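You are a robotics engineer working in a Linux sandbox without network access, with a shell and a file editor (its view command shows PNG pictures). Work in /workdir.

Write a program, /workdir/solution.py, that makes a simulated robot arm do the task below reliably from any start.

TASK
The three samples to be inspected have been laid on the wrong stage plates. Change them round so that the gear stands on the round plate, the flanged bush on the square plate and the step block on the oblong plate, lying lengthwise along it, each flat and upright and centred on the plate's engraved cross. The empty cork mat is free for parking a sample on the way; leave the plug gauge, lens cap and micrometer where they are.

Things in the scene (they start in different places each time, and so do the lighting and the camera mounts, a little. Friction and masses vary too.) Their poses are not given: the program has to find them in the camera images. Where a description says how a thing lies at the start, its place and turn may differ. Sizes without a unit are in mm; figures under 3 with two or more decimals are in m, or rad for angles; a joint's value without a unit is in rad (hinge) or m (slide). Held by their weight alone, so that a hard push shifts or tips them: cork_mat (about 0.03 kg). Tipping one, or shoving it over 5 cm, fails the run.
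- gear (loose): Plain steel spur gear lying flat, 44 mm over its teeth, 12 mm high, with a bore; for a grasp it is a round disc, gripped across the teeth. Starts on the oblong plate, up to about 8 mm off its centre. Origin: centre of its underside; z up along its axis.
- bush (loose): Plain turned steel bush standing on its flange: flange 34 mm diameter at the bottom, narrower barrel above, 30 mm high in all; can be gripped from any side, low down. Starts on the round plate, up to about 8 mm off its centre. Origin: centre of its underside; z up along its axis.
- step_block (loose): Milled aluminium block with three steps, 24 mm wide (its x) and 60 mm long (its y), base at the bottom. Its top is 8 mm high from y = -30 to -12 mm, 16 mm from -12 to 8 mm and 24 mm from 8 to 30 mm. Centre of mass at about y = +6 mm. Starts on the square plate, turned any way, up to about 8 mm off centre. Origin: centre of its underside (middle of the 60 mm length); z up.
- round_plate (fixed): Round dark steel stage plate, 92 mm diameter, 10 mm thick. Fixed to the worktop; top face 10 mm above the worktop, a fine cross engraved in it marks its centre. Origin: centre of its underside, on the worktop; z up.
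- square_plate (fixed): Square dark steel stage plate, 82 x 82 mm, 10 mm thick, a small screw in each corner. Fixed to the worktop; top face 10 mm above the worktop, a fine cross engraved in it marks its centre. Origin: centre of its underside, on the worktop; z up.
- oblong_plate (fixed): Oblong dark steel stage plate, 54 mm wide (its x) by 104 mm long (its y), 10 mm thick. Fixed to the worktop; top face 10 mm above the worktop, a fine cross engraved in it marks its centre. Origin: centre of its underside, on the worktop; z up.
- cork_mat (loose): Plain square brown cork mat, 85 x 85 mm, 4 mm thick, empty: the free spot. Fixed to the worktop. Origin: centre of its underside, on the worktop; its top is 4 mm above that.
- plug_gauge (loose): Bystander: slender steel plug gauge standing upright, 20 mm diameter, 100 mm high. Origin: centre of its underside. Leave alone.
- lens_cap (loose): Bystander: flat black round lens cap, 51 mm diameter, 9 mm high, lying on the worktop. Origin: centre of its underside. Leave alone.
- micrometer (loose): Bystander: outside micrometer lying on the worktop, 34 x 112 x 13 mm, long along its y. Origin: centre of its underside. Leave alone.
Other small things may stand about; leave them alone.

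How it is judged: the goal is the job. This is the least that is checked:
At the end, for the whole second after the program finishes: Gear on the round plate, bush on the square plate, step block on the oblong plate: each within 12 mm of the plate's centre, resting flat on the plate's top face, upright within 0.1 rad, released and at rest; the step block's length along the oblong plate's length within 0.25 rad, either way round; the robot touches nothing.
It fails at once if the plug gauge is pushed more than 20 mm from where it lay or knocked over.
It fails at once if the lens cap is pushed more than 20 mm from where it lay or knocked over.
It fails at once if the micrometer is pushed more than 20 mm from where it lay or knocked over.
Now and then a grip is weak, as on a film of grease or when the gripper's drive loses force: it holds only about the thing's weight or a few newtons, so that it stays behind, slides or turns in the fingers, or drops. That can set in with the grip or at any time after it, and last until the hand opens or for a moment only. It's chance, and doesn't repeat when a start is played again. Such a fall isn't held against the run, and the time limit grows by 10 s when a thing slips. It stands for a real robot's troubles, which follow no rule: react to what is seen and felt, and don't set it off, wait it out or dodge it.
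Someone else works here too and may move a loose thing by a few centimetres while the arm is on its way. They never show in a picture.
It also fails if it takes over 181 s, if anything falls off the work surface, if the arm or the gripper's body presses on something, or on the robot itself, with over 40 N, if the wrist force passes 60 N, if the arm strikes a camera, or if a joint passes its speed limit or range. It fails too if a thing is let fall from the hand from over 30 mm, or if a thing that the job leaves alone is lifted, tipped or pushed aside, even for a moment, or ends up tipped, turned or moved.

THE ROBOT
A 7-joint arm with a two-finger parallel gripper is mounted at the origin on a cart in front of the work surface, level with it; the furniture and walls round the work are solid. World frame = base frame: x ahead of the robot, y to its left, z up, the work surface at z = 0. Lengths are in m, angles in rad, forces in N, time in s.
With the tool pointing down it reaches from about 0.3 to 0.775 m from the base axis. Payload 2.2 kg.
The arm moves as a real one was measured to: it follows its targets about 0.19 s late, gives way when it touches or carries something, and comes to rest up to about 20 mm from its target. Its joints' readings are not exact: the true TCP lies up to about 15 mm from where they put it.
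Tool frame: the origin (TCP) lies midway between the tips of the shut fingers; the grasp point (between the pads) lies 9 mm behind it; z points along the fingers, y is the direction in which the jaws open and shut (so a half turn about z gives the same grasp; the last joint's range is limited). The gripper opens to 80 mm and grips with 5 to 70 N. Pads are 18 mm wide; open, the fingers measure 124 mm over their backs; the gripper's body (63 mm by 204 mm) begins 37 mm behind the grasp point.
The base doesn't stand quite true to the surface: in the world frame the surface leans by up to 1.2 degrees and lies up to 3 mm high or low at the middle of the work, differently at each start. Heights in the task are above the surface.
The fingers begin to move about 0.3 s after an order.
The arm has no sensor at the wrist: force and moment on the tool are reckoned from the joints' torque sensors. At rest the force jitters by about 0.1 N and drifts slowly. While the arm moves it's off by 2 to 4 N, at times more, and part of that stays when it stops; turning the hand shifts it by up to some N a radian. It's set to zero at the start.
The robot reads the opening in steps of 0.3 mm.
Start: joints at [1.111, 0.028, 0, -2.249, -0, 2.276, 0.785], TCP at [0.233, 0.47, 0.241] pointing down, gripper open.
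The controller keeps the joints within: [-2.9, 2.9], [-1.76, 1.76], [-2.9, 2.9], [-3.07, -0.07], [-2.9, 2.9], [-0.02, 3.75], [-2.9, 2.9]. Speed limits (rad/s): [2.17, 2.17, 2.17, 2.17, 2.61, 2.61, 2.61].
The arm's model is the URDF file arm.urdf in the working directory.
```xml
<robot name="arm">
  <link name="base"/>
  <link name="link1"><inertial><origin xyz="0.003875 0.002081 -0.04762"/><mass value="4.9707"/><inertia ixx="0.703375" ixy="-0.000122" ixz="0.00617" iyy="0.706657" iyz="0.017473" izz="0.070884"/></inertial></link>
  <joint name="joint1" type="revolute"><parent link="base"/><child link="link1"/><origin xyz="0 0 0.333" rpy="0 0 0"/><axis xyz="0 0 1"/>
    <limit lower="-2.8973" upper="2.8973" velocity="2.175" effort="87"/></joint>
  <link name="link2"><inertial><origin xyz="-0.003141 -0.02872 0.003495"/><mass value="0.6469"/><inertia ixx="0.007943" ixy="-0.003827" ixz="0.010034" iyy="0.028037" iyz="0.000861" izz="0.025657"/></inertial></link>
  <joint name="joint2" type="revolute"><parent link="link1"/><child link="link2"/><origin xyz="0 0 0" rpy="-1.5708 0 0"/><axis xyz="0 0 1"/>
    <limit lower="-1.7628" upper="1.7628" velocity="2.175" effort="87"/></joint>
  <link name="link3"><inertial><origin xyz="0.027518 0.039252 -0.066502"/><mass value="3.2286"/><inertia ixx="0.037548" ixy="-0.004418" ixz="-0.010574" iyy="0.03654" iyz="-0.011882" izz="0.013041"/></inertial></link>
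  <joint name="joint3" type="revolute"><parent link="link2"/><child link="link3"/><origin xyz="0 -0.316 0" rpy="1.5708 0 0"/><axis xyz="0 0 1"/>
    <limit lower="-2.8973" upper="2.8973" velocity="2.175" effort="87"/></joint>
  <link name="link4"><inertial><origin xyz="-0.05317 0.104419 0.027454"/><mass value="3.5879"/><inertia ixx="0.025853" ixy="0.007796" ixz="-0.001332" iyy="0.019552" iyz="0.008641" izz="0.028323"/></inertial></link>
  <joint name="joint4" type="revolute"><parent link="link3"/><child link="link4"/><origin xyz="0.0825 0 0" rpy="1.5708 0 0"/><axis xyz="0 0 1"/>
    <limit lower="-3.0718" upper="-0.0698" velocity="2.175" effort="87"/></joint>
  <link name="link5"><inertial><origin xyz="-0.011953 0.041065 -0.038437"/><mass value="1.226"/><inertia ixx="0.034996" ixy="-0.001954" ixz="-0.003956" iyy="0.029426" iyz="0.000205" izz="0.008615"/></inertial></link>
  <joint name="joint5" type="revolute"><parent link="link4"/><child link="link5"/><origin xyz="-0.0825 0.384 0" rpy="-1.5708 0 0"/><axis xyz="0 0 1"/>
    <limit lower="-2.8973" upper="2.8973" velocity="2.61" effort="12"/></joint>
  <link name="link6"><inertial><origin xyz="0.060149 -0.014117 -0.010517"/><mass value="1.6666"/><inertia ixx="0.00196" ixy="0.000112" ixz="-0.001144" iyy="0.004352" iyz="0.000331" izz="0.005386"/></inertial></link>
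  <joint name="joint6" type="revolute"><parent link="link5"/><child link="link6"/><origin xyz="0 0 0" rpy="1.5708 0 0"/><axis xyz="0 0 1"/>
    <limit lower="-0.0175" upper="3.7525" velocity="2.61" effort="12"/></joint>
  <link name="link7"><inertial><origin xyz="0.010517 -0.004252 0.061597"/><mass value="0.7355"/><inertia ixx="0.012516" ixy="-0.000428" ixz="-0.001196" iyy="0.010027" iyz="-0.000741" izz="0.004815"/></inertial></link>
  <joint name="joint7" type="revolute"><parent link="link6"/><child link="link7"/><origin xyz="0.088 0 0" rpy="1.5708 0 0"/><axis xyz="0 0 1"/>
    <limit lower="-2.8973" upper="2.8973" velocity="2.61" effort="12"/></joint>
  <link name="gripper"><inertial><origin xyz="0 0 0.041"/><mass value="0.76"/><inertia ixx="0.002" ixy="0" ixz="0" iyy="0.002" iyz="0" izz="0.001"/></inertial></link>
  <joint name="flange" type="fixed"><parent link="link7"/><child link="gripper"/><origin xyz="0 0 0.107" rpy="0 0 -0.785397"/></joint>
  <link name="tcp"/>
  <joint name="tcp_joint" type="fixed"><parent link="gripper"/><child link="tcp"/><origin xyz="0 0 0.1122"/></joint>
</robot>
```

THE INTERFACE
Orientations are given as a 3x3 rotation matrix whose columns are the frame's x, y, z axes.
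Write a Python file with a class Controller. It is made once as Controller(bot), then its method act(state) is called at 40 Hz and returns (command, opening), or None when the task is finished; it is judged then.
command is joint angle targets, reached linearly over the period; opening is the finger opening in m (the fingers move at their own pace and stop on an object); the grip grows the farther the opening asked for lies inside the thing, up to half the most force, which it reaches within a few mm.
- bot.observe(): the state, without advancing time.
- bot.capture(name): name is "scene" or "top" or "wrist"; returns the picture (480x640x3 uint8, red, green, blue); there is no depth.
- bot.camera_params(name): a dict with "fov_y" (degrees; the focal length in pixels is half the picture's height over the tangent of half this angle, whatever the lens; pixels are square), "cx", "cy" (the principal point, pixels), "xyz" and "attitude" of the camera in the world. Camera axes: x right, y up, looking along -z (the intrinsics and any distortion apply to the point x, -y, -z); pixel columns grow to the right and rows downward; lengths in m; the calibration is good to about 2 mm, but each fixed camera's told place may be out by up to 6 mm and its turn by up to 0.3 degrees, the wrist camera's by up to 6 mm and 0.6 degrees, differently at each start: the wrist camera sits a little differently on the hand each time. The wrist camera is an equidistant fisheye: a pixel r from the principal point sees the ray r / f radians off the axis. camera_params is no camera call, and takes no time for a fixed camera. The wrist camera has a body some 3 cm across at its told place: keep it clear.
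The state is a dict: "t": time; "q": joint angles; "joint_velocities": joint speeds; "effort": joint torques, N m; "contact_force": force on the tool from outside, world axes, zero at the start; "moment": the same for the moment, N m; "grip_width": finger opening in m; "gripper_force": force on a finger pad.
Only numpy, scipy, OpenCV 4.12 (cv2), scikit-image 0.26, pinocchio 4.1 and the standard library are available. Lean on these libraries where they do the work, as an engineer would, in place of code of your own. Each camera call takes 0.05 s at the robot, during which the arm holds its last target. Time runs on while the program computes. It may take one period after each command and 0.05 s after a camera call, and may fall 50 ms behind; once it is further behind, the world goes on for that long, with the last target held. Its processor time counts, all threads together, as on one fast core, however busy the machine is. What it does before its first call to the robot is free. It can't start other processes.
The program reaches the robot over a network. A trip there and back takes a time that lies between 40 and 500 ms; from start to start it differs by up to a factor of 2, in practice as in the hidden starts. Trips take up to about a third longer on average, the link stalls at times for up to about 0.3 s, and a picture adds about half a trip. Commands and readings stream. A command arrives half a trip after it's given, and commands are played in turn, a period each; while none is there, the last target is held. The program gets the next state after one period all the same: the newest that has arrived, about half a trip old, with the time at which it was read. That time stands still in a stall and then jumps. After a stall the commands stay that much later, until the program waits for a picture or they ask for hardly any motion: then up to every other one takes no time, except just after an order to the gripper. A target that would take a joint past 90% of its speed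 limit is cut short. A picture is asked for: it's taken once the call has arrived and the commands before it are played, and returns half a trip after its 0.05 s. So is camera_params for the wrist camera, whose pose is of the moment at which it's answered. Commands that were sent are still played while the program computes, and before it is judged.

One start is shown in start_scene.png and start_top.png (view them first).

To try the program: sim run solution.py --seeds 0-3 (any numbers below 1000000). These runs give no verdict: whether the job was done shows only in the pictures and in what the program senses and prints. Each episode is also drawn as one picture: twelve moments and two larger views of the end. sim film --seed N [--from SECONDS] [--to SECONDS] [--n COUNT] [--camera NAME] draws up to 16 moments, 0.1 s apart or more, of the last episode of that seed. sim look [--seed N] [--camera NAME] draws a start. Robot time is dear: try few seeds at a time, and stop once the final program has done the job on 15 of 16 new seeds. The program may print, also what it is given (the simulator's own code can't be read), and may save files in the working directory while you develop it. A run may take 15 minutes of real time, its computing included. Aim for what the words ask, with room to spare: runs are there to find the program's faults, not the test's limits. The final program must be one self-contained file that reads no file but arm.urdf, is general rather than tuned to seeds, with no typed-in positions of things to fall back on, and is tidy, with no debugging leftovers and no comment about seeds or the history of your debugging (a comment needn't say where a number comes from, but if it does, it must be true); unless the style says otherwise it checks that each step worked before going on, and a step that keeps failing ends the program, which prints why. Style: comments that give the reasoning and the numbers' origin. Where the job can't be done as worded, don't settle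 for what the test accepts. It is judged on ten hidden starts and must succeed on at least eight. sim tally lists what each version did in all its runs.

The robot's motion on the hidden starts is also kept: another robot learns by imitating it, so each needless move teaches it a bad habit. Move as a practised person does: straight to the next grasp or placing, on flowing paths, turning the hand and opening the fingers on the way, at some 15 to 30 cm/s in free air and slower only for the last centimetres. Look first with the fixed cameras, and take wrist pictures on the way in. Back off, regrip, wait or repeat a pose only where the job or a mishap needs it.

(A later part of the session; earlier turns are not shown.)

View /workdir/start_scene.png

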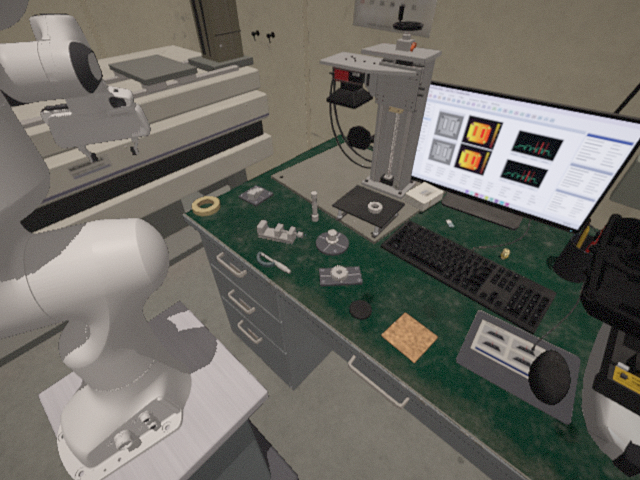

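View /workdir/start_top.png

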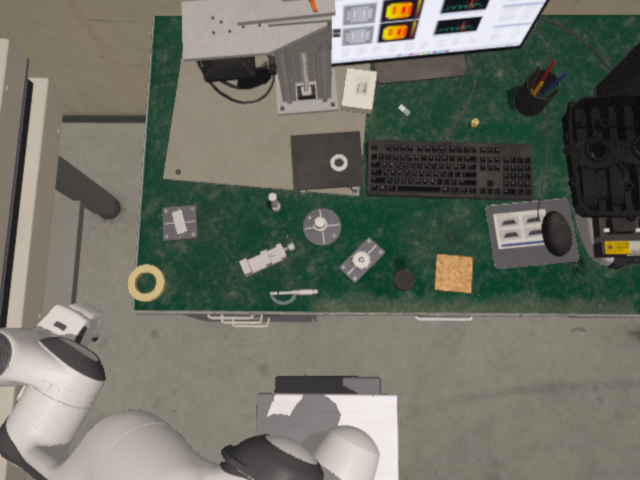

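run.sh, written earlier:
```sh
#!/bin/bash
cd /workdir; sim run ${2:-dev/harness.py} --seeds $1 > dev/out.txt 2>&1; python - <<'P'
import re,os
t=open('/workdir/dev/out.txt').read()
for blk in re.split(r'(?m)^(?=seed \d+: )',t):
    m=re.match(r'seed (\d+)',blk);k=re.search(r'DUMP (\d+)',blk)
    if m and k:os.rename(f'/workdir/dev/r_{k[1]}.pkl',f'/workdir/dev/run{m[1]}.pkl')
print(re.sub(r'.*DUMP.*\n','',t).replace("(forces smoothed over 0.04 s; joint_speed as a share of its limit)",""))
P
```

```bash
cd /workdir && wc -l solution.py && sed -n 1,520p solution.py
```

```bash
cd /workdir && sed -n 520,1000p solution.py
```

```bash
cd /workdir && sed -n 1000,1600p solution.py
```

```bash
cd /workdir && cat dev/plans.py dev/harness.py dev/h_drop.py dev/run.sh dev/ed.py; ls dev
```

```text
1515 solution.py
"""Change three samples round between their stage plates, using the cork mat to park one.

The fixed cameras give a map of the bench, from which the order of the moves and the turn
of the hand are planned.  One wrist picture on the way in to each grasp and each placing
measures the target in the frame of the arm's own joint readings, so that the readings'
error drops out.  The arm's lag and friction are cancelled by feed-forward.

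Units are m, rad, s and N.  Poses are 4x4 matrices.  The "hand" frame is the tool frame
turned half round its x axis: its z points up when the fingers point down.
"""
import itertools
from collections import namedtuple

import cv2
import numpy as np
import pinocchio as pin
from numpy.lib.stride_tricks import sliding_window_view
from scipy import ndimage

cv2.setNumThreads(1)    # processor time is charged for all threads together


class GiveUp(Exception):
    """The job can't go on; the text says why."""


# ---------------------------------------------------------------- geometry

def pose(xyz=(0, 0, 0), yaw=0.0, pitch=0.0):
    T = np.eye(4)
    T[:3, :3] = pin.rpy.rpyToMatrix(0.0, float(pitch), float(yaw))
    T[:3, 3] = xyz
    return T


def shifted(T, by):
    return pose(by) @ T


def carry(T, points):
    return points @ T[:3, :3].T + T[:3, 3]


def yaw_of(T):
    return np.arctan2(T[1, 0] - T[0, 1], T[0, 0] + T[1, 1])


def tilt_of(T):
    return np.arccos(np.clip(T[2, 2], -1, 1))


def wrap(angle, period=2 * np.pi):
    return (angle + period / 2) % period - period / 2


def ramp(value, low, high):
    return np.clip((value - low) / (high - low), 0, 1)


def gap(a, b):
    """Horizontal distance between two poses."""
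    return np.linalg.norm(a[:2, 3] - b[:2, 3])


inv = np.linalg.inv
UP = np.array([0.0, 0.0, 1.0])


# ---------------------------------------------------------------- shapes

def rectangle(x0, x1, y0, y1):
    return np.array([[x0, y0], [x1, y0], [x1, y1], [x0, y1]])


def circle(diameter, corners=36):
    angle = np.arange(corners) * 2 * np.pi / corners
    return diameter / 2 * np.c_[np.cos(angle), np.sin(angle)]


def along(a, b, spacing):
    """Evenly spread points on a segment, and its direction at each."""
    length = np.linalg.norm(b - a)
    n = max(1, round(length / spacing))
    return a + np.outer((np.arange(n) + 0.5) / n, b - a), np.tile((b - a) / length, (n, 1))


class Prism:
    """An upright convex prism, kept as the half spaces normals . p < limits."""

    def __init__(self, outline, z0, z1):
        self.outline, self.z0, self.z1 = outline, z0, z1
        side = np.roll(outline, -1, 0) - outline
        out = np.c_[side[:, 1], -side[:, 0]] / np.linalg.norm(side, axis=1)[:, None]
        self.normals = np.vstack([np.c_[out, np.zeros(len(out))], UP, -UP])
        self.limits = np.r_[(out * outline).sum(1), z1, -z0]

    def contains(self, points):
        return (points @ self.normals.T < self.limits + 1e-6).all(1)

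    def hides(self, points, eye):
        """Whether the line from each point to the eye passes through the prism."""
        room = self.limits - 2e-4 - points @ self.normals.T
        rate = (eye - points) @ self.normals.T + 1e-12
        share = room / rate
        enter = np.where(rate < 0, share, 0).max(1)
        return enter < np.where(rate > 0, share, 1).min(1)

    def edges(self, spacing):
        """Rows of point, direction, the two faces' normals, and 1 where the faces blend."""
        n, rows = len(self.outline), []
        for i in range(n):
            a, b, side = self.outline[i], self.outline[(i + 1) % n], self.normals[i]
            for p, q, other, blend in ((np.r_[a, self.z1], np.r_[b, self.z1], UP, 0),
                                       (np.r_[a, self.z0], np.r_[b, self.z0], -UP, 0),
                                       (np.r_[a, self.z0], np.r_[a, self.z1],
                                        self.normals[(i - 1) % n], n > 4)):
                points, directions = along(p, q, spacing)
                rows += [np.r_[point, d, side, other, blend] for point, d in zip(points, directions)]
        return np.array(rows)


class Shape:
    """A thing as the cameras see it: the edges of some prisms, plus lines drawn on top."""

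    def __init__(self, prisms=(), lines=(), spacing=0.003):
        self.prisms, rows = prisms, []
        for prism in prisms:
            edges = prism.edges(spacing)
            step = 5e-4 * (edges[:, 6:9] - edges[:, 9:12])
            real = np.ones(len(edges), bool)
            for other in prisms:    # no edge shows where a face runs on into another prism
                if other is not prism:
                    real &= ~other.contains(edges[:, :3] + step) & ~other.contains(edges[:, :3] - step)
            rows += list(edges[real])
        for line in lines:
            for a, b in zip(line[:-1], line[1:]):
                rows += [np.r_[p, d, UP, UP, 0] for p, d in zip(*along(a, b, spacing))]
        self.rows = np.array(rows)
        self.points = self.rows[:, :3]
        self.level = self.points[:, 2].mean()

    def facing(self, eye):
        """The rows seen from an eye in the shape's frame, and whether each is on the outline."""
        rows = self.rows
        sight = eye - rows[:, :3]
        a, b = (sight * rows[:, 6:9]).sum(1) > 0, (sight * rows[:, 9:12]).sum(1) > 0
        seen, outline = np.where(rows[:, 12] > 0, a != b, a | b), a != b
        if len(self.prisms) > 1:
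            for prism in self.prisms:
                seen[seen] = ~prism.hides(rows[seen, :3], eye)
                outline[seen] &= ~prism.hides(rows[seen, :3], rows[seen, :3] - sight[seen])
        return rows[seen], outline[seen] | (not self.prisms)


def loop(outline, z):
    closed = np.vstack([outline, outline[:1]])
    return np.c_[closed, np.full(len(closed), z)]


def slab(width, length, height):
    return Prism(rectangle(-width / 2, width / 2, -length / 2, length / 2), 0, height)


# Sizes the task doesn't give were measured in wrist pictures: the gear's teeth and bore,
# the bush's barrel and the height of its flange.
TEETH, ROOT, BORE, BARREL, FLANGE = 22, 0.0372, 0.014, 0.024, 0.006


class Teeth(Shape):
    """The gear in detail.  It isn't convex, so sight lines are tested step by step."""

    ANGLES = (np.arange(TEETH)[:, None] + [-0.28, -0.13, 0.13, 0.28]).ravel() * 2 * np.pi / TEETH
    RADII = np.tile([ROOT, 0.044, 0.044, ROOT], TEETH) / 2

    def __init__(self):
        rim = self.RADII[:, None] * np.c_[np.cos(self.ANGLES), np.sin(self.ANGLES)]
        super().__init__(lines=[loop(outline, z) for outline in (rim, circle(BORE, 20)) for z in (0, 0.012)])

    def facing(self, eye):
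        sight = eye - self.points
        levels = np.linspace(0.001, 0.011, 6)[:, None]
        x, y, _ = (self.points + sight * ((levels - self.points[:, 2]) / sight[:, 2])[..., None]).transpose(2, 0, 1)
        radius, rim = np.hypot(x, y), np.interp(np.arctan2(y, x), self.ANGLES, self.RADII, period=2 * np.pi)
        outline = ~((radius > BORE / 2 + 1e-4) & (radius < rim - 1e-4)).any(0)
        seen = outline | (self.points[:, 2] > 0)
        return self.rows[seen], outline[seen]


GEAR_TEETH = Teeth()

# period: the turn after which the thing looks the same (0: it looks the same at any turn).
Thing = namedtuple("Thing", "name shape height period")
ROUND = Thing("round plate", Shape([Prism(circle(0.092, 64), 0, 0.010)], spacing=0.004), 0.010, 0)
SQUARE = Thing("square plate", Shape([slab(0.082, 0.082, 0.010)], spacing=0.004), 0.010, np.pi / 2)
OBLONG = Thing("oblong plate", Shape([slab(0.054, 0.104, 0.010)], spacing=0.004), 0.010, np.pi)
MAT = Thing("cork mat", Shape([slab(0.085, 0.085, 0.004)], spacing=0.004), 0.004, np.pi / 2)
# Seen coarsely the teeth blur into a disc half way between their roots and tips.
GEAR = Thing("gear", Shape([Prism(circle((ROOT + 0.044) / 2), 0, 0.012)],
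                           [loop(circle(BORE, 16), 0.012)]), 0.012, 0)
BUSH = Thing("bush", Shape([Prism(circle(0.034), 0, FLANGE),
                            Prism(circle(BARREL, 28), FLANGE, 0.030)]), 0.030, 0)
BLOCK = Thing("step block", Shape([Prism(rectangle(-0.012, 0.012, y0, y1), 0, z) for y0, y1, z in
                                   ((-0.030, -0.012, 0.008), (-0.012, 0.008, 0.016),
                                    (0.008, 0.030, 0.024))]), 0.024, 2 * np.pi)
START = {GEAR: OBLONG, BUSH: ROUND, BLOCK: SQUARE}
GOAL = {GEAR: ROUND, BUSH: SQUARE, BLOCK: OBLONG}


# ---------------------------------------------------------------- pictures

Edges = namedtuple("Edges", "points directions worth inside outside")
Fit = namedtuple("Fit", "pose score")


class View:
    """A picture and the pose it was taken from (x right, y down, z ahead)."""

    def __init__(self, image, params, camera=None, fisheye=False):
        if camera is None:
            camera = camera_pose(params)
        self.image, self.params, self.camera, self.fisheye = image, params, camera, fisheye
        self.focal = image.shape[0] / 2 / np.tan(np.radians(params["fov_y"]) / 2)
        self.centre = np.array([params["cx"], params["cy"]])
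        self.blockers = []      # (pose, prism) of whatever stands in front of the lens

    @property
    def eye(self):
        return self.camera[:3, 3]

    def seen_from(self, frame):
        """The same picture, with all poses given in another frame."""
        other = View(self.image, self.params, inv(frame) @ self.camera, self.fisheye)
        other.blockers = [(inv(frame) @ T, prism) for T, prism in self.blockers]
        return other

    def project(self, points):
        c = (points - self.eye) @ self.camera[:3, :3]
        if self.fisheye:
            r = np.hypot(c[..., 0], c[..., 1]) + 1e-12
            scale = np.arctan2(r, c[..., 2]) / r
        else:
            scale = 1 / c[..., 2]
        return self.centre + c[..., :2] * (self.focal * scale)[..., None]

    def sample(self, pixels, image=None):
        pixels = pixels.astype(np.float32)
        return cv2.remap(self.image if image is None else image, pixels[..., 0], pixels[..., 1],
                         cv2.INTER_LINEAR, borderMode=cv2.BORDER_REPLICATE)

    def flatten(self, xs, ys, z, image=None):
        """The picture laid on the plane at height z; rows run along x, columns along y."""
        x, y = np.meshgrid(np.float32(xs), np.float32(ys), indexing="ij")
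        return self.sample(self.project(np.dstack([x, y, np.full_like(x, z)])), image)

    def shows(self, points):
        pixels = self.project(points)
        shown = ((pixels > 4) & (pixels < np.array(self.image.shape[1::-1]) - 5)).all(1)
        for T, prism in self.blockers:
            back = inv(T)
            shown &= ~prism.hides(carry(back, points), carry(back, self.eye))
        return shown

    def edges_of(self, shape, T):
        """A shape's edges in view, with pairs of points just inside and outside its top rim.

        In even light the edges between a thing's own faces vanish, so they are worth little.
        """
        eye = carry(inv(T), self.eye)
        rows, outline = shape.facing(eye)
        shown = self.shows(carry(T, rows[:, :3]))
        rows, outline = rows[shown], outline[shown]
        turned_away = ((eye - rows[:, :3]) * rows[:, 6:9]).sum(1, keepdims=True) < 0
        outward, up = np.where(turned_away, rows[:, 6:9], rows[:, 9:12]), T[2, :3]
        rim = outline & (outward @ up > -0.5) & (abs(rows[:, 3:6] @ up) < 0.7)
        return Edges(rows[:, :3], rows[:, 3:6], np.where(outline, 1, 0.25).astype(np.float32),
                     rows[rim, :3] - 0.004 * outward[rim], rows[rim, :3] + 0.004 * outward[rim])


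def camera_pose(params):
    T = pose(params["xyz"])
    T[:3, :3] = np.asarray(params["attitude"]) * [1, -1, -1]
    return T


def tones(rgb):
    """Log brightness and two log colour ratios: edges are as strong in shade as in light.

    The ratios are weighted up because shadows hardly change them; adding 20 grey levels
    keeps the noise in dark places down.
    """
    mix = np.float32([[1 / 3, 1 / 3, 1 / 3], [-1, 2, -1], [1.2, 0, -1.2]])
    return cv2.transform(cv2.log(rgb.astype(np.float32) + 20), mix)


def stands_out(inside, outside):
    """A weight from 0.3 to 1, by the share of rim pairs whose inside looks more like bare metal.

    Metal is nearly grey and has more blue in it than plate, worktop or cork; even in shade it is
    redder than a lit plate.  A chance fit to a plate's edge and its cross shows none of that.
    """
    inside, outside = inside + np.float32(20), outside + np.float32(20)
    red, blue = (inside[..., k] / outside[..., k] for k in (0, 2))
    grey = (inside[..., 0] < 1.3 * inside[..., 2]) & (inside[..., 1] < 1.15 * inside[..., 0])
    return 0.3 + 0.7 * ramp((grey & ((blue > 1.1) | (red > 1.06 * blue))).mean(0), 0.45, 0.85)


def metal_share(view, shape, T):
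    """stands_out() for one pose; nothing is believed of a thing that is mostly hidden."""
    edges = view.edges_of(shape, T)
    if not len(edges.inside) or view.shows(carry(T, shape.points)).mean() < 0.5:
        return 0.0
    return stands_out(*view.sample(view.project(carry(T, np.stack([edges.inside, edges.outside])))))


BINS = 8    # edge directions told apart by search()


def search(view, shape, guesses, reach, cell, keep=3, metal=False):
    """Slide each guessed pose about horizontally; return those that cover the most edge."""
    centre = carry(guesses[0], UP * shape.level)
    slide = int(np.ceil(reach / cell))
    half = slide + int(1.4 * np.linalg.norm(shape.points, axis=1).max() / cell) + 2
    steps = np.arange(-half, half + 1) * cell
    pixel = np.linalg.norm(centre - view.eye) / view.focal
    image = cv2.GaussianBlur(view.image, (0, 0), max(0.4, 0.45 * cell / pixel))
    flat = view.flatten(centre[0] + steps, centre[1] + steps, centre[2], image)
    gx, gy = (cv2.Sobel(tones(flat), -1, *order, scale=1 / 8) for order in ((0, 1), (1, 0)))
    xx, xy, yy = (cv2.transform(g, np.ones((1, 3))) for g in (gx * gx, gx * gy, gy * gy))
    angle = np.float32(np.arange(BINS) * np.pi / BINS)[:, None, None]
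    c, s = np.cos(angle), np.sin(angle)
    slope = np.sqrt(np.maximum(c * c * xx + 2 * c * s * xy + s * s * yy, 0))
    slope = np.maximum(slope - np.roll(slope, BINS // 2, 0), 0)     # across less along the edge
    windows = sliding_window_view(slope / (slope + 0.06), (2 * slide + 1,) * 2, axis=(1, 2))
    colours = np.moveaxis(sliding_window_view(flat, (2 * slide + 1,) * 2, axis=(0, 1)), 2, -1)

    def on_plane(T, points):
        sight = carry(T, points) - view.eye
        return (view.eye + sight * (centre[2] - view.eye[2]) / sight[:, 2:])[:, :2]

    def cells(T, points):
        index = np.round((on_plane(T, points) - centre[:2]) / cell).astype(int) + half - slide
        return tuple(index.clip(0, len(colours) - 1).T)

    found = []
    for T in guesses:
        points, directions, worth, inside, outside = view.edges_of(shape, T)
        if len(points) < 12:
            continue
        run = on_plane(T, points + 1e-4 * directions) - on_plane(T, points)
        bins = np.round(np.arctan2(run[:, 0], -run[:, 1]) * BINS / np.pi).astype(int) % BINS
        cover = np.tensordot(worth / worth.sum(), windows[(bins, *cells(T, points))], 1)
        if metal and len(inside):
            cover *= stands_out(colours[cells(T, inside[::2])], colours[cells(T, outside[::2])])
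        for _ in range(keep if len(guesses) == 1 else 1):
            i, j = np.unravel_index(cover.argmax(), cover.shape)
            found.append(Fit(shifted(T, [(i - slide) * cell, (j - slide) * cell, 0]), cover[i, j]))
            cover[max(i - 2, 0):i + 3, max(j - 2, 0):j + 3] = 0
    return sorted(found, key=lambda fit: -fit.score)[:keep]


def nearest_edges(view, T, points, directions, reach):
    """Look across each model edge: pixel of the picture's edge, its normal and its strength."""
    at = view.project(carry(T, points))
    run = view.project(carry(T, points + 1e-4 * directions)) - at
    run /= np.linalg.norm(run, axis=1)[:, None] + 1e-12
    normal = np.c_[-run[:, 1], run[:, 0]]
    steps = np.arange(-reach - 1.5, reach + 1.6, 0.5)
    line = at[:, None] + steps[:, None] * normal[:, None]
    profile = tones(sum(view.sample(line + k * run[:, None]) / np.float32(3) for k in (-1, 0, 1)))
    slope = np.linalg.norm(profile[:, 4:] - profile[:, :-4], axis=2)
    steps, inner = steps[3:-3], slope[:, 1:-1]
    peak = (inner >= slope[:, :-2]) & (inner > slope[:, 2:])
    best = (peak * inner / (inner + 0.15) * np.exp(-0.5 * (steps / reach) ** 2)).argmax(1)
    rows = np.arange(len(at))
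    a, b, c = (slope[rows, best + k] for k in range(3))
    offset = steps[best] + 0.25 * np.clip((a - c) / np.minimum(a - 2 * b + c, -1e-6), -1, 1)
    return at + offset[:, None] * normal, normal, peak[rows, best] * np.clip((b - 0.04) / 0.1, 0, 1)


def refine(view, shape, T, sigma, reaches=(6, 3, 2)):
    """Fit a pose to the picture's edges by robust Gauss-Newton steps.

    sigma says how far the pose may stray from T along, then about, the frame's axes.
    The score is the share of the visible edge that the picture shows to within a pixel.
    """
    sigma = np.asarray(sigma, float)
    free = np.flatnonzero(sigma)

    def moved(x):
        step = np.zeros(6)
        step[free] = x * sigma[free]
        out = shifted(T, step[:3])
        out[:3, :3] = pin.exp3(step[3:]) @ T[:3, :3]
        return out

    x, score = np.zeros(len(free)), 0.0
    for reach in reaches:
        points, directions, worth, _, _ = view.edges_of(shape, moved(x))
        if len(points) < 12:
            return Fit(T, 0.0)
        target, normal, strength = nearest_edges(view, moved(x), points, directions, reach)

        def miss(x):
            return ((view.project(carry(moved(x), points)) - target) * normal).sum(1)

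        r = miss(x)
        J = np.stack([(miss(x + 1e-3 * e) - r) / 1e-3 for e in np.eye(len(x))], 1)
        for _ in range(4):
            weight = worth * strength / (1 + (4 * r / reach) ** 2)
            step = np.linalg.solve(J.T * weight @ J + np.eye(len(x)), -J.T @ (weight * r) - x)
            x, r = x + step, r + J @ step
        score = np.average(strength * (abs(r) < 1), weights=worth)
    return Fit(moved(x), score)


def turns(thing, T):
    """The pose at each distinct turn, in steps that move its rim by about 4 mm."""
    count = max(1, round(thing.period / 0.13))
    return [T @ pose(yaw=k * thing.period / count) for k in range(count)]


def tipped(sample, point):
    """The poses in which a fallen sample can lie at a point, resting on its convex hull."""
    rolls_and_pitches = {GEAR: [], BUSH: [(0, np.pi / 2 + np.arctan(5 / 24)), (0, np.pi)],
                         BLOCK: [(0, np.pi / 2), (0, -np.pi / 2), (np.pi - np.arctan(8 / 20), 0)]}
    for roll, pitch in rolls_and_pitches[sample]:
        T = np.eye(4)
        T[:3, :3] = pin.rpy.rpyToMatrix(float(roll), float(pitch), 0.0)
        points = carry(T, sample.shape.points)
        T[:3, 3] = -np.r_[points.mean(0)[:2], points[:, 2].min()]
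        yield [pose(point, yaw) @ T for yaw in np.arange(40) * np.pi / 20]


def underside(sample, T):
    return carry(T, sample.shape.points)[:, 2].min()


def polish(view, thing, T, sigma, reaches, metal):
    fit = refine(view, GEAR_TEETH if thing is GEAR else thing.shape, T, sigma, reaches)
    return Fit(fit.pose, fit.score * metal_share(view, thing.shape, fit.pose)) if metal else fit


def locate(view, thing, guesses, reach, sigma, cell=0.002, metal=False):
    """The best fit of a thing in a wrist picture, within reach of one of the guesses."""
    fits = [Fit(guesses[0], 0.0)]
    for rough in search(view, thing.shape, guesses, reach, cell, metal=metal):
        if thing is GEAR:
            phases = [rough.pose @ pose(yaw=k * 2 * np.pi / TEETH / 6) for k in range(6)]
            rough = (search(view, GEAR_TEETH, phases, 0.004, 0.0005, keep=1) or [rough])[0]
        fits.append(polish(view, thing, rough.pose, sigma, (3, 2, 2) if thing is GEAR else (7, 4, 2, 2), metal))
        if fits[-1].score > 0.85:
            break
    return max(fits, key=lambda fit: fit.score)


# ---------------------------------------------------------------- the wrist camera

def pad_edges(opening):
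    """Outline of the black finger pads in the hand frame, triangulated from wrist pictures."""
    lines = []
    for side in (1, -1):
        for line in ([[8.9, 2.0, 5.8], [8.9, 9.0, 5.8], [8.9, 9.0, 20.4]],
                     [[9.1, 7.7, 20.5], [-8.2, 7.7, 20.6], [-8.2, 2.0, 20.6]]):
            lines.append((np.array(line) / 1000 + [0, opening / 2, 0]) * [1, side, 1])
    return Shape(lines=lines, spacing=0.0008)


def true_mount(view, opening):
    """The wrist camera's pose on the hand, from where the pads appear; view is in the hand frame."""
    pads = pad_edges(opening)
    depths = [pose(UP * z) for z in np.linspace(-0.008, 0.008, 9)]
    best = max((refine(view, pads, rough.pose, [0.005] * 6, (5, 3, 2, 2))
                for rough in search(view, pads, depths, 0.013, 0.0007)), key=lambda fit: fit.score)
    if best.score < 0.7:
        raise GiveUp("the wrist camera doesn't see the finger pads")
    return inv(best.pose) @ view.camera


def own_parts(opening):
    """The parts of the hand that hide things from the wrist camera."""
    parts = [Prism(rectangle(-0.03, 0.015, -0.1, 0.1), 0.046, 0.06)]
    for side in (1, -1):
        for half, inner, outer, z0, z1 in ((0.010, 0, 0.014, 0.002, 0.022), (0.012, 0.007, 0.027, 0.02, 0.05)):
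            y0, y1 = sorted((side * (opening / 2 + inner), side * (opening / 2 + outer)))
            parts.append(Prism(rectangle(-half, half, y0, y1), z0, z1))
    return parts


# ---------------------------------------------------------------- the map of the bench

class Drift:
    """The smooth shift from the map to another frame, learnt from things seen in both.

    A Gaussian process: about 10 mm in common (camera and joint errors), and as much again
    changing across the bench (its lean, the joints' errors).
    """

    def __init__(self):
        self.seen = {}

    @staticmethod
    def kernel(a, b):
        distance = np.linalg.norm(a[..., None, :2] - b[:, :2], axis=-1)
        return 0.01 ** 2 * (1 + np.exp(-0.5 * (distance / 0.5) ** 2))

    def add(self, key, on_map, there):
        self.seen[key] = (on_map, there - on_map)
        self.places, shifts = (np.array(column) for column in zip(*self.seen.values()))
        noise = 0.001 ** 2 * np.eye(len(shifts))
        self.weights = np.linalg.solve(self.kernel(self.places, self.places) + noise, shifts)

    def at(self, points):
        return self.kernel(points, self.places) @ self.weights if self.seen else np.zeros(points.shape)

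    def from_map(self, T):
        return shifted(T, self.at(T[:3, 3]))

    def to_map(self, T):
        return shifted(T, -self.at(T[:3, 3]))
```

```text


Materials = namedtuple("Materials", "worktop cork steel dark")


def materials(image):
    """How much each pixel looks like each material; the limits lie between values measured for them."""
    light, green, warm = cv2.split(tones(cv2.GaussianBlur(image, (0, 0), 0.6)))
    cork = ramp(warm, 0.33, 0.48) * ramp(light, 4.4, 4.8)
    worktop = ramp(green, 0.12, 0.28) * (1 - cork)
    # Steel stands out from whatever lies within some 50 mm (21 pixels) of it.
    lift = cv2.morphologyEx(light, cv2.MORPH_TOPHAT, np.ones((21, 21), np.uint8))
    steel = ramp(lift, 0.12, 0.3) * ramp(light, 4.95, 5.15) * (1 - cork)
    return Materials(worktop, cork, steel, (1 - ramp(light, 4.6, 4.8)) * (1 - worktop))


def outline_mask(thing, yaw, cell, half):
    """A station's footprint as a small picture, centred."""
    corners = carry(pose(yaw=yaw), loop(thing.shape.prisms[0].outline, 0))[:, 1::-1] / cell + half
    fine = np.zeros(((2 * half + 1) * 4,) * 2, np.float32)
    cv2.fillPoly(fine, [np.int32(np.round(corners * 4 + 1.5))], 1)
    return cv2.resize(fine, (2 * half + 1,) * 2, interpolation=cv2.INTER_AREA)


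def on_top(station, T):
    return shifted(T, UP * station.height)


def roughly(view, thing, T, reach):
    """Fit a thing standing at about T in a fixed camera's picture, where a pixel is 2 to 3 mm."""
    sigma = [0.01, 0.01, 0, 0, 0, 0.2 if thing.period else 0]
    fits = [refine(view, thing.shape, rough.pose, sigma, (2, 2))
            for rough in search(view, thing.shape, turns(thing, T), reach, 0.002, keep=2, metal=thing in GOAL)]
    if thing in GOAL:
        fits = [Fit(T, score * metal_share(view, thing.shape, T)) for T, score in fits]
    return max(fits, key=lambda fit: fit.score, default=Fit(T, 0.0))


class Bench:
    """Stations (plates and mat) and obstacles in the map: the top camera's frame, worktop at z = 0."""

    CELL = 0.004
    XS = np.arange(0.26, 0.80, CELL)    # the arm's reach with the tool pointing down
    YS = np.arange(-0.62, 0.62, CELL)
    GRID = np.dstack([*np.meshgrid(XS, YS, indexing="ij"), np.zeros((len(XS), len(YS)))])
    LOW = 0.06      # allowed for things whose height isn't measured

    def __init__(self, top, scene):
        self.top, self.scene = top, scene
        self.top_materials, self.scene_materials = materials(top.image), materials(scene.image)
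        self.stations = self.find_stations()
        self.scene_drift = Drift()
        for station, T in self.stations.items():
            fit = roughly(scene, station, T, 0.026)
            if fit.score > 0.5:
                self.scene_drift.add(station, T[:3, 3], fit.pose[:3, 3])
        region, mat = self.open_worktop()
        self.solids = np.vstack([self.find_blobs(region | mat, "steel", 2, 0.012),
                                 self.find_blobs(region, "dark", 6, 0.002), self.find_gauge(region)])
        self.clutter = self.find_clutter(region)

    def find_stations(self):
        """Match each station's colours against the top picture, then let its edges confirm it."""
        worktop, cork, steel, _ = (self.top.flatten(self.XS, self.YS, 0.01, m) for m in self.top_materials)
        half, options = 18, {}
        for station in (ROUND, SQUARE, OBLONG, MAT):
            inside = cork if station is MAT else 1 - worktop - cork
            yaws = [yaw_of(T) for T in turns(station, pose())]
            scores = []
            for yaw in yaws:
                mask = outline_mask(station, yaw, self.CELL, half)
                rim = cv2.dilate(mask, np.ones((5, 5), np.uint8)) - mask
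                scores.append(cv2.filter2D(inside, -1, mask / mask.sum() - rim / rim.sum()))
            score, turn = np.max(scores, 0), np.argmax(scores, 0)
            if station is not MAT:      # every plate starts with a sample on its middle
                score += 0.3 * cv2.blur(steel, (7, 7))
            options[station] = []
            for _ in range(4):
                i, j = np.unravel_index(score.argmax(), score.shape)
                guess = pose((self.XS[i], self.YS[j], 0), yaws[turn[i, j]])
                fit = refine(self.top, station.shape, guess,
                             [0.01, 0.01, 0, 0, 0, 0.2 if station.period else 0], (3, 2, 2))
                options[station].append(Fit(fit.pose, (0.3 + 0.7 * fit.score) * score[i, j]))
                score[max(i - 10, 0):i + 11, max(j - 10, 0):j + 11] = 0
        apart = [fits for fits in itertools.product(*options.values())
                 if all(gap(a.pose, b.pose) > 0.06 for a, b in itertools.combinations(fits, 2))]
        if not apart:
            raise GiveUp("the top camera doesn't show three plates and a mat")
        best = dict(zip(options, max(apart, key=lambda fits: sum(fit.score for fit in fits))))
        for station, fit in best.items():
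            if fit.score < 0.35:
                raise GiveUp(f"the top camera doesn't show the {station.name}")
        return {station: fit.pose for station, fit in best.items()}

    def open_worktop(self):
        """Which cells lie on the worktop but outside the stations, and which lie on the mat."""
        green = self.top.flatten(self.XS, self.YS, 0, self.top_materials.worktop) > 0.9
        green = ndimage.binary_opening(green, iterations=3)
        region = np.zeros(green.shape, np.uint8)
        cv2.fillConvexPoly(region, cv2.convexHull(cv2.findNonZero(np.uint8(green))), 1)
        self.worktop = cv2.distanceTransform(region, cv2.DIST_L2, 3) * self.CELL
        covered = {station: np.zeros_like(region) for station in self.stations}
        for station, T in self.stations.items():
            corners = carry(T, loop(station.shape.prisms[0].outline, 0)) - self.GRID[0, 0]
            cv2.fillConvexPoly(covered[station], np.int32(np.round(corners[:, 1::-1] / self.CELL)), 1)
        return region > ndimage.binary_dilation(sum(covered.values()), iterations=2), covered[MAT] > 0

    def inland(self, points):
        """How far points are from the worktop's edge."""
        cells = (points[:, :2] - self.GRID[0, 0, :2]).T / self.CELL
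        return ndimage.map_coordinates(self.worktop, cells, order=0)

    def pair(self, cells, z, top_layer, scene_layer):
        """What the two cameras see through these cells at height z."""
        views = ((self.top, top_layer, cells), (self.scene, scene_layer, cells + self.scene_drift.at(cells)))
        return [view.sample(view.project(points + UP * np.reshape(z, (-1, 1, 1))), layer)
                for view, layer, points in views]

    def find_clutter(self, region):
        """Columns (x, y, height) wherever neither camera sees the worktop through a point.

        That bound is loose for broad things, so it stops at LOW.
        """
        cells = self.GRID[::2, ::2][region[::2, ::2]]
        zs = np.arange(0.01, self.LOW + 0.001, 0.01)
        top, scene = self.pair(cells, zs, self.top_materials.worktop, self.scene_materials.worktop)
        heights = (((top < 0.5) & (scene < 0.5)) * zs[:, None]).max(0)
        return np.c_[cells[:, :2], heights][heights > 0]

    def find_blobs(self, region, material, width, allowance):
        """Columns for each thing of one material, up to the height at which the two pictures agree.

        Parts less than width cells across are dropped; a top may be an allowance above the match.
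        """
        top, scene = getattr(self.top_materials, material), getattr(self.scene_materials, material)
        found = (self.top.flatten(self.XS, self.YS, 0, top) > 0.5) & region
        labels, count = ndimage.label(ndimage.binary_opening(found, np.ones((width, width))))
        zs, columns = np.arange(0, 0.092, 0.003), [np.zeros((0, 3))]
        for k in range(1, count + 1):
            blob = labels == k
            if blob.sum() < 8:
                continue
            # Only the outline tells the height, and only the outline can be met from the side.
            inner = ndimage.binary_erosion(blob, iterations=3)
            band = ndimage.binary_dilation(blob, iterations=3) & ~inner
            cells, inside = self.GRID[band], blob[band]
            points = cells - (cells - self.top.eye) / self.top.eye[2] * zs[:, None, None]
            seen = self.scene.sample(self.scene.project(points + self.scene_drift.at(cells.mean(0))), scene)
            best = (seen[:, inside].mean(1) - seen[:, ~inside].mean(1)).argmax()
            columns.append(points[best, inside][::2] + UP * allowance)
        return np.vstack(columns)

    def find_gauge(self, region):
        """The plug gauge: a lone bright spot 100 mm up in both pictures, its foot on bare worktop."""
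        ring = np.zeros((11, 11), np.uint8)
        ring[tuple(np.int32(np.round(circle(10, 16).T + 5)))] = 1      # 20 mm out from the axis
        score = region.astype(np.float32)
        for view, layers, points in ((self.top, self.top_materials, self.GRID),
                                     (self.scene, self.scene_materials, self.GRID + self.scene_drift.at(self.GRID))):
            light = cv2.blur(tones(view.sample(view.project(points + UP * 0.1)))[..., 0], (3, 3))
            # The shaft may be as bright as the top, so a quarter of the ring is left out.
            spot = ramp(light - ndimage.percentile_filter(light, 75, footprint=ring), 0, 0.25)
            worktop = view.sample(view.project(points + UP * 0.01), layers.worktop)
            foot = cv2.blur(1 - worktop, (3, 3)) * ramp(cv2.filter2D(worktop, -1, ring / ring.sum()), 0, 0.5)
            both = spot * ramp(light, 4.9, 5.15) * foot
            score *= both if view is self.top else cv2.dilate(both, np.ones((3, 3), np.uint8))
        score = cv2.GaussianBlur(score, (0, 0), 0.7)
        best = self.GRID[np.unravel_index(score.argmax(), score.shape)]
        if score.max() < 0.03:
            raise GiveUp("the cameras don't show the plug gauge, so the hand can't keep clear of it")
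        return best + np.c_[circle(0.024, 12), np.full(12, 0.104)]

    def newcomers(self, top):
        """Places where a new top picture shows bright steel that the first did not, largest first."""
        then, now = (self.top.flatten(self.XS, self.YS, 0.01, steel) > 0.5
                     for steel in (self.top_materials.steel, materials(top.image).steel))
        fresh = now & ~then & (self.worktop > 0) & (np.linalg.norm(self.GRID, axis=2) < 0.72)
        labels, count = ndimage.label(ndimage.binary_opening(fresh, np.ones((2, 2))))
        blobs = sorted((self.GRID[labels == k + 1] for k in range(count)), key=len, reverse=True)
        return [pose(blob.mean(0)) for blob in blobs]


# ---------------------------------------------------------------- the arm

TICK = 0.025
TURN_LENGTH = 0.18      # a radian of turn counts as this much travel: 1.6 rad/s at full speed


def arc_lengths(path, metric=1):
    return np.r_[0, np.cumsum(np.linalg.norm(np.diff(path, axis=0) * metric, axis=1))]


def resample(path, where, at):
    return np.stack([np.interp(at, where, column) for column in path.T], 1)


def flowing(corners, yaws, radius, turn_from=0.0, turn_until=0.0):
    """Rows (x, y, z, yaw) through the corners, rounded off.

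    The hand turns smoothly from turn_from after the start to turn_until before the end.
    """
    corners = np.array(corners)
    where = arc_lengths(corners) + 1e-9 * np.arange(len(corners))
    length = where[-1]
    at = np.linspace(0, length, 201)
    # Mirroring through the ends keeps them in place while the rest is smoothed.
    points = np.pad(resample(corners, where, at), ((200, 200), (0, 0)), "reflect", reflect_type="odd")
    points = ndimage.gaussian_filter1d(points, min(200 * radius / length, 45), axis=0)[200:-200]
    share = ramp(at, min(turn_from, 0.4 * length), max(length - turn_until, 0.6 * length))
    return np.c_[points, yaws[0] + (yaws[1] - yaws[0]) * share ** 2 * (3 - 2 * share)]


def timed(path, speed, landing=None, acceleration=0.9):
    """One row of the path for each tick, from rest to rest; landing caps the speed near the end."""
    metric = np.r_[1, 1, 1, [TURN_LENGTH] * (path.shape[1] - 3)]
    where = arc_lengths(path, metric)
    if where[-1] < 1e-4:
        return path[-1:]
    s = np.linspace(0, where[-1], 200)
    points = resample(path, where, s) * metric
    bend = np.linalg.norm(np.gradient(np.gradient(points, s, axis=0), s, axis=0), axis=1)
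    squared = np.minimum(speed ** 2, 1.8 * acceleration / (bend + 1e-6))
    if landing:
        last = s > s[-1] - 0.006
        squared[last] = np.minimum(squared[last], landing ** 2)
    squared[[0, -1]] = 0
    gain = 2 * acceleration * s
    squared = np.minimum.accumulate(squared - gain) + gain
    squared = np.minimum.accumulate((squared + gain)[::-1])[::-1] - gain
    v = np.sqrt(np.maximum(squared, 0))
    t = np.r_[0, np.cumsum(2 * s[1] / (v[1:] + v[:-1]))]
    steps = np.diff(np.interp(np.arange(0, t[-1] + TICK, TICK), t, s))
    window = np.hanning(9)[1:-1]    # eases the changes of acceleration
    return resample(path, where, np.cumsum(np.convolve(steps, window / window.sum())))


class Arm:
    """Turns hand paths into joint targets that the soft arm follows closely.

    The arm behaves as joint springs plus a Cartesian spring at the flange, with damping,
    dry friction and a steady pull.  The figures were fitted to logged free motion.  Each
    target is set ahead of the wanted angles by just the stretch that those torques need.
    """

    JOINT_SPRING = np.array([40, 30, 50, 25, 35, 25, 10.0])
    JOINT_DAMPER = np.array([5.2, 6.5, 5.95, 5.5, 2.8, 2.3, 1.1])
    FLANGE_SPRING = np.repeat([385, 14.8], 3)
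    FLANGE_DAMPER = np.repeat([33.5, 1.9], 3)
    FRICTION = np.array([0.96, 0.73, 0.80, 0.60, 0.83, 0.68, 0.53])
    FRICTION_PER_LOAD = 0.0145
    PULL = np.array([-0.32, 0.38, 0.335, -0.65, -0.04, -0.35, -0.04])
    SAG = 3.55      # N, downward at the flange
    ROTOR = 0.045   # kg m^2
    MOVED = [0, 1, 3, 5, 6]     # the hand stays in the arm's plane, so joints 3 and 5 stay at zero

    def __init__(self, state):
        self.model = pin.buildModelFromUrdf("arm.urdf")
        self.data = self.model.createData()
        self.tcp, self.flange = (self.model.getFrameId(name) for name in ("tcp", "gripper"))
        self.q = np.array(state["q"])
        self.q[[2, 4]] = 0
        T = self.hand(self.q)
        self.at = np.r_[T[:3, 3], yaw_of(T)]    # where the hand is meant to be
        self.target = np.array(state["q"])
        self.opening = 0.08
        self.load = 0.0     # kg

    def hand(self, q):
        pin.framesForwardKinematics(self.model, self.data, np.asarray(q))
        return self.data.oMf[self.tcp].homogeneous * [1, -1, -1, 1]

    def jacobian(self, q, frame):
        return pin.computeFrameJacobian(self.model, self.data, q, frame, pin.LOCAL_WORLD_ALIGNED)

    def solve(self, row, q):
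        """Joint angles for the hand at (x, y, z, yaw[, pitch]), starting from q close by."""
        q, want = q.copy(), pose(row[:3], *row[3:])
        for _ in range(6):
            T = self.hand(q)
            error = np.r_[row[:3] - T[:3, 3], pin.log3(want[:3, :3] @ T[:3, :3].T)]
            if abs(error).max() < 2e-6:
                break
            J = self.jacobian(q, self.tcp)[:, self.MOVED]
            q[self.MOVED] += np.linalg.solve(J.T @ J, J.T @ error)
        return q

    def aim(self, q, velocity, acceleration, sliding):
        J = self.jacobian(q, self.flange)
        weight = pin.computeGeneralizedGravity(self.model, self.data, q).copy()
        torque = (pin.rnea(self.model, self.data, q, velocity, acceleration) - weight
                  + self.ROTOR * acceleration + self.PULL + J[2] * (self.SAG + 9.81 * self.load)
                  + self.JOINT_DAMPER * velocity + J.T @ (self.FLANGE_DAMPER * (J @ velocity))
                  + (self.FRICTION + self.FRICTION_PER_LOAD * abs(weight)) * sliding)
        self.q = q
        self.target = q + np.linalg.solve(np.diag(self.JOINT_SPRING) + J.T * self.FLANGE_SPRING @ J, torque)

    def rest(self):
        self.aim(self.q, *np.zeros((3, 7)))

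    def follow(self, rows):
        """Set the target for one row after another, yielding how many are left."""
        qs = [self.q]
        for row in rows:
            qs.append(self.solve(row, qs[-1]))
        qs = np.array(qs + qs[-1:] * 2)
        velocity = np.gradient(qs, TICK, axis=0)
        acceleration = ndimage.uniform_filter1d(np.gradient(velocity, TICK, axis=0), 3, axis=0)
        sliding = ndimage.uniform_filter1d(np.tanh(velocity / 0.003), 3, axis=0)
        for k in range(1, len(qs)):
            self.at = rows[min(k, len(rows)) - 1, :4]
            self.aim(qs[k], velocity[k], acceleration[k], sliding[k])
            yield len(qs) - 1 - k
        self.rest()

    def outline(self, q):
        """Generous prisms round the links and the gripper, for what they hide from a camera."""
        parts = [(self.hand(q), Prism(rectangle(-0.04, 0.09, -0.11, 0.11), 0, 0.13))]
        joints = [self.data.oMi[k].translation.copy() for k in (2, 3, 4, 5, 7)]
        joints.append(self.data.oMf[self.flange].translation.copy())
        for a, b in zip(joints[:-1], joints[1:]):   # the forearm bulges to one side
            T = pose(a)
            T[:3, :3] = pin.Quaternion.FromTwoVectors(UP, b - a).matrix()
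            parts.append((T, Prism(circle(0.23 if b is joints[3] else 0.17, 8), -0.07, np.linalg.norm(b - a) + 0.02)))
        return parts


# ---------------------------------------------------------------- grasps and clearance

# width: between the pads.  opening: on the way in.  spot: the TCP in the sample's frame.
# turn: the hand's yaw against the sample's (None: any).  cost: reluctance, in radians of turning.
Grasp = namedtuple("Grasp", "width opening spot turn cost")
GRASPS = {
    GEAR: [Grasp(0.044, 0.066, (0, 0, 0.002), None, 0)],
    BUSH: [Grasp(0.032, 0.058, (0, 0, 0.0015), None, 0)],      # low down; the width is as the fingers read it
    # Best across, by the centre of mass.  The others hold less of it, and are for when the
    # gripper's body would meet something: high on the top step, or end to end by the 8 mm step.
    BLOCK: [Grasp(0.024, 0.050, (0, 0.008, 0.008), np.pi / 2, 0),
            Grasp(0.024, 0.050, (0, 0.016, 0.0145), np.pi / 2, 2),
            Grasp(0.060, 0.080, (0, 0, 0.0015), 0, 3)],
}
# For a sample lying on its side the jaws close on the axis that it has to be turned about.
SIDE_GRASPS = {BUSH: Grasp(0.032, 0.058, (0, 0, 0.010), None, 0), BLOCK: Grasp(0.060, 0.080, (0, 0, 0.005), 0, 0)}
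MASS = {GEAR: 0.107, BUSH: 0.128, BLOCK: 0.064}     # volume times the density of steel or aluminium
GRASP_POINT = pose(UP * 0.009)
RADIUS = {GEAR: 0.022, BUSH: 0.017, BLOCK: 0.033}


def hand_boxes(opening, sample=None, grasp=None):
    """Rows (x from, x to, |y| from, |y| to, underside) in the hand frame, open at the top."""
    boxes = [(-0.010, 0.010, opening / 2, opening / 2 + 0.014, 0),          # finger tips
             (-0.012, 0.012, opening / 2, opening / 2 + 0.022, 0.018),      # fingers' backs
             (-0.032, 0.032, -1, 0.102, 0.046),                             # body
             (0, 0.092, -1, 0.028, 0.072)]                                  # camera
    if sample:
        long = 0.03 + grasp.spot[1] if grasp.turn else 0.012 if sample is BLOCK else RADIUS[sample]
        boxes.append((-long, long, -1, max(grasp.width / 2, 0.017), -grasp.spot[2]))
    return np.float32(boxes)


def clearance(rows, boxes, columns):
    """Distance from the hand at each (x, y, z, yaw) to the nearest column; negative inside one."""
    low, high = rows[:, :3].min(0) - [0.15, 0.15, 0.05], rows[:, :3].max(0) + [0.15, 0.15, 1]
    columns = columns[((columns > low) & (columns < high)).all(1)]
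    dx, dy, dz = np.float32(columns[None] - rows[:, None, :3]).transpose(2, 0, 1)
    c, s = np.float32(np.cos(rows[:, 3:])), np.float32(np.sin(rows[:, 3:]))
    x, y = c * dx + s * dy, abs(c * dy - s * dx)
    nearest = np.full(len(rows), 0.1)
    for x0, x1, y0, y1, z0 in boxes:
        out = np.stack([np.maximum(x0 - x, x - x1), np.maximum(y0 - y, y - y1), z0 - dz])
        distance = np.sqrt((np.maximum(out, 0) ** 2).sum(0)) + np.minimum(out.max(0), 0)
        nearest = np.minimum(nearest, distance.min(1, initial=0.1))
    return nearest


def yaw_choices(point, anchor, step):
    """Rows at a point with the yaws anchor + k * step that leave joint 7 0.2 rad inside its range."""
    middle = np.arctan2(point[1], point[0]) + np.pi / 4     # the yaw with that joint at zero
    yaws = anchor + step * np.arange(np.ceil((middle - 2.7 - anchor) / step), (middle + 2.7 - anchor) / step)
    return np.c_[np.tile(point, (len(yaws), 1)), yaws]


# ---------------------------------------------------------------- the job

Plan = namedtuple("Plan", "cost room grasp pick place")     # pick, place: (x, y, z, yaw) on the map

SPEED, CARRYING, DESCENT, LANDING = 0.29, 0.24, 0.16, 0.03
HOVER = 0.048       # the wrist picture is taken this far above a grasp,
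LOW_HOVER = 0.036   # and this far above a placing: a sample that drops from low stays upright
SQUEEZE = 0.008     # asked for inside the sample: the full grip, and room to feel it go
FIRM = 20           # N; the full grip reads 35
PRESS = 0.001       # a sample is taken this far past touch-down
FINGER_DELAY = 0.27     # measured, from the order's arrival
SURE = 0.55         # the least score of a fit: about this share of its edges shows
CENTRED, ALIGNED = 0.005, 0.08      # further off than this, a sample is set down again
UPRIGHT, TIPPED = 0.15, 0.9         # tilts; a sample between the two is leaning on something
TRIES, TIME_LIMIT = 10, 165


class Controller:
    def __init__(self, bot):
        self.bot = bot
        self.state = bot.observe()
        self.arm = Arm(self.state)
        self.drift = Drift()    # from the map to the frame of the joint readings
        self.where = {}         # each sample's pose on the map
        self.done = set()
        self.last_seen = None   # the sample that the wrist camera last found in place
        self.fallen = set()     # samples that may have tumbled since they were last seen
        self.home = self.arm.at
        self.steps = self.job()

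    def act(self, state):
        self.state = state
        try:
            next(self.steps)
        except StopIteration:
            return None
        except GiveUp as reason:
            self.say(f"giving up: {reason}")
            return None
        return self.arm.target, self.arm.opening

    def say(self, text):
        print(f"{self.state['t']:5.1f} s  {text}")

    def job(self):
        self.survey()
        tries = dict.fromkeys(GOAL, 0)
        while len(self.done) < len(GOAL) or not self.all_in_place():
            sample, station = self.next_move()
            moved = False
            while not moved:
                tries[sample] += 1
                if tries[sample] > TRIES:
                    raise GiveUp(f"the {sample.name} isn't in place after {TRIES} tries")
                if self.state["t"] > TIME_LIMIT:
                    raise GiveUp("out of time")
                moved = yield from self.transfer(sample, station)
        self.say("all three samples are in place")

    # ------------------------------------------------------------ looking

    def fixed_view(self, name):
        view = View(self.bot.capture(name), self.bot.camera_params(name))
        self.state = self.bot.observe()
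        return view

    def wrist_view(self):
        """A wrist picture in the frame of the joint readings, and the hand's pose in it."""
        image = self.bot.capture("wrist")
        self.state = self.bot.observe()
        hand = self.arm.hand(self.state["q"])
        view = View(image, self.lens, hand @ self.mount, fisheye=True)
        view.blockers = [(hand, part) for part in own_parts(self.state["grip_width"])]
        return view, hand

    def survey(self):
        """Map the bench and calibrate the wrist camera before anything moves."""
        self.bench = Bench(self.fixed_view("top"), self.fixed_view("scene"))
        for sample, plate in START.items():
            start = on_top(plate, pose(self.bench.stations[plate][:3, 3]))
            self.where[sample] = roughly(self.bench.top, sample, start, 0.016).pose
        self.lens = self.bot.camera_params("wrist")
        self.mount = inv(self.arm.hand(self.bot.observe()["q"])) @ camera_pose(self.lens)
        view, hand = self.wrist_view()
        view.blockers = []
        self.mount = true_mount(view.seen_from(hand), 0.08)

    def see_station(self, view, station):
        """A station's pose from a wrist picture, or None; the map learns from it."""
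        expected = self.drift.from_map(self.bench.stations[station])
        known = station in self.drift.seen
        reach = 0.05 if station is MAT else 0.008 if known else 0.035
        guesses = [expected @ pose(yaw=turn) for turn in ((0, -0.08, 0.08) if station.period else (0,))]
        if station is MAT:      # it is loose, and may have been moved
            guesses = turns(MAT, expected)
        elif not self.drift.seen:
            guesses = [shifted(T, UP * z) for z in (0, -0.012, 0.012) for T in guesses]
        fit = locate(view, station, guesses, reach,
                     [0.02, 0.02, 0.002 if known else 0.015, 0.015, 0.015, 0.2 if station.period else 0])
        if fit.score < SURE:
```

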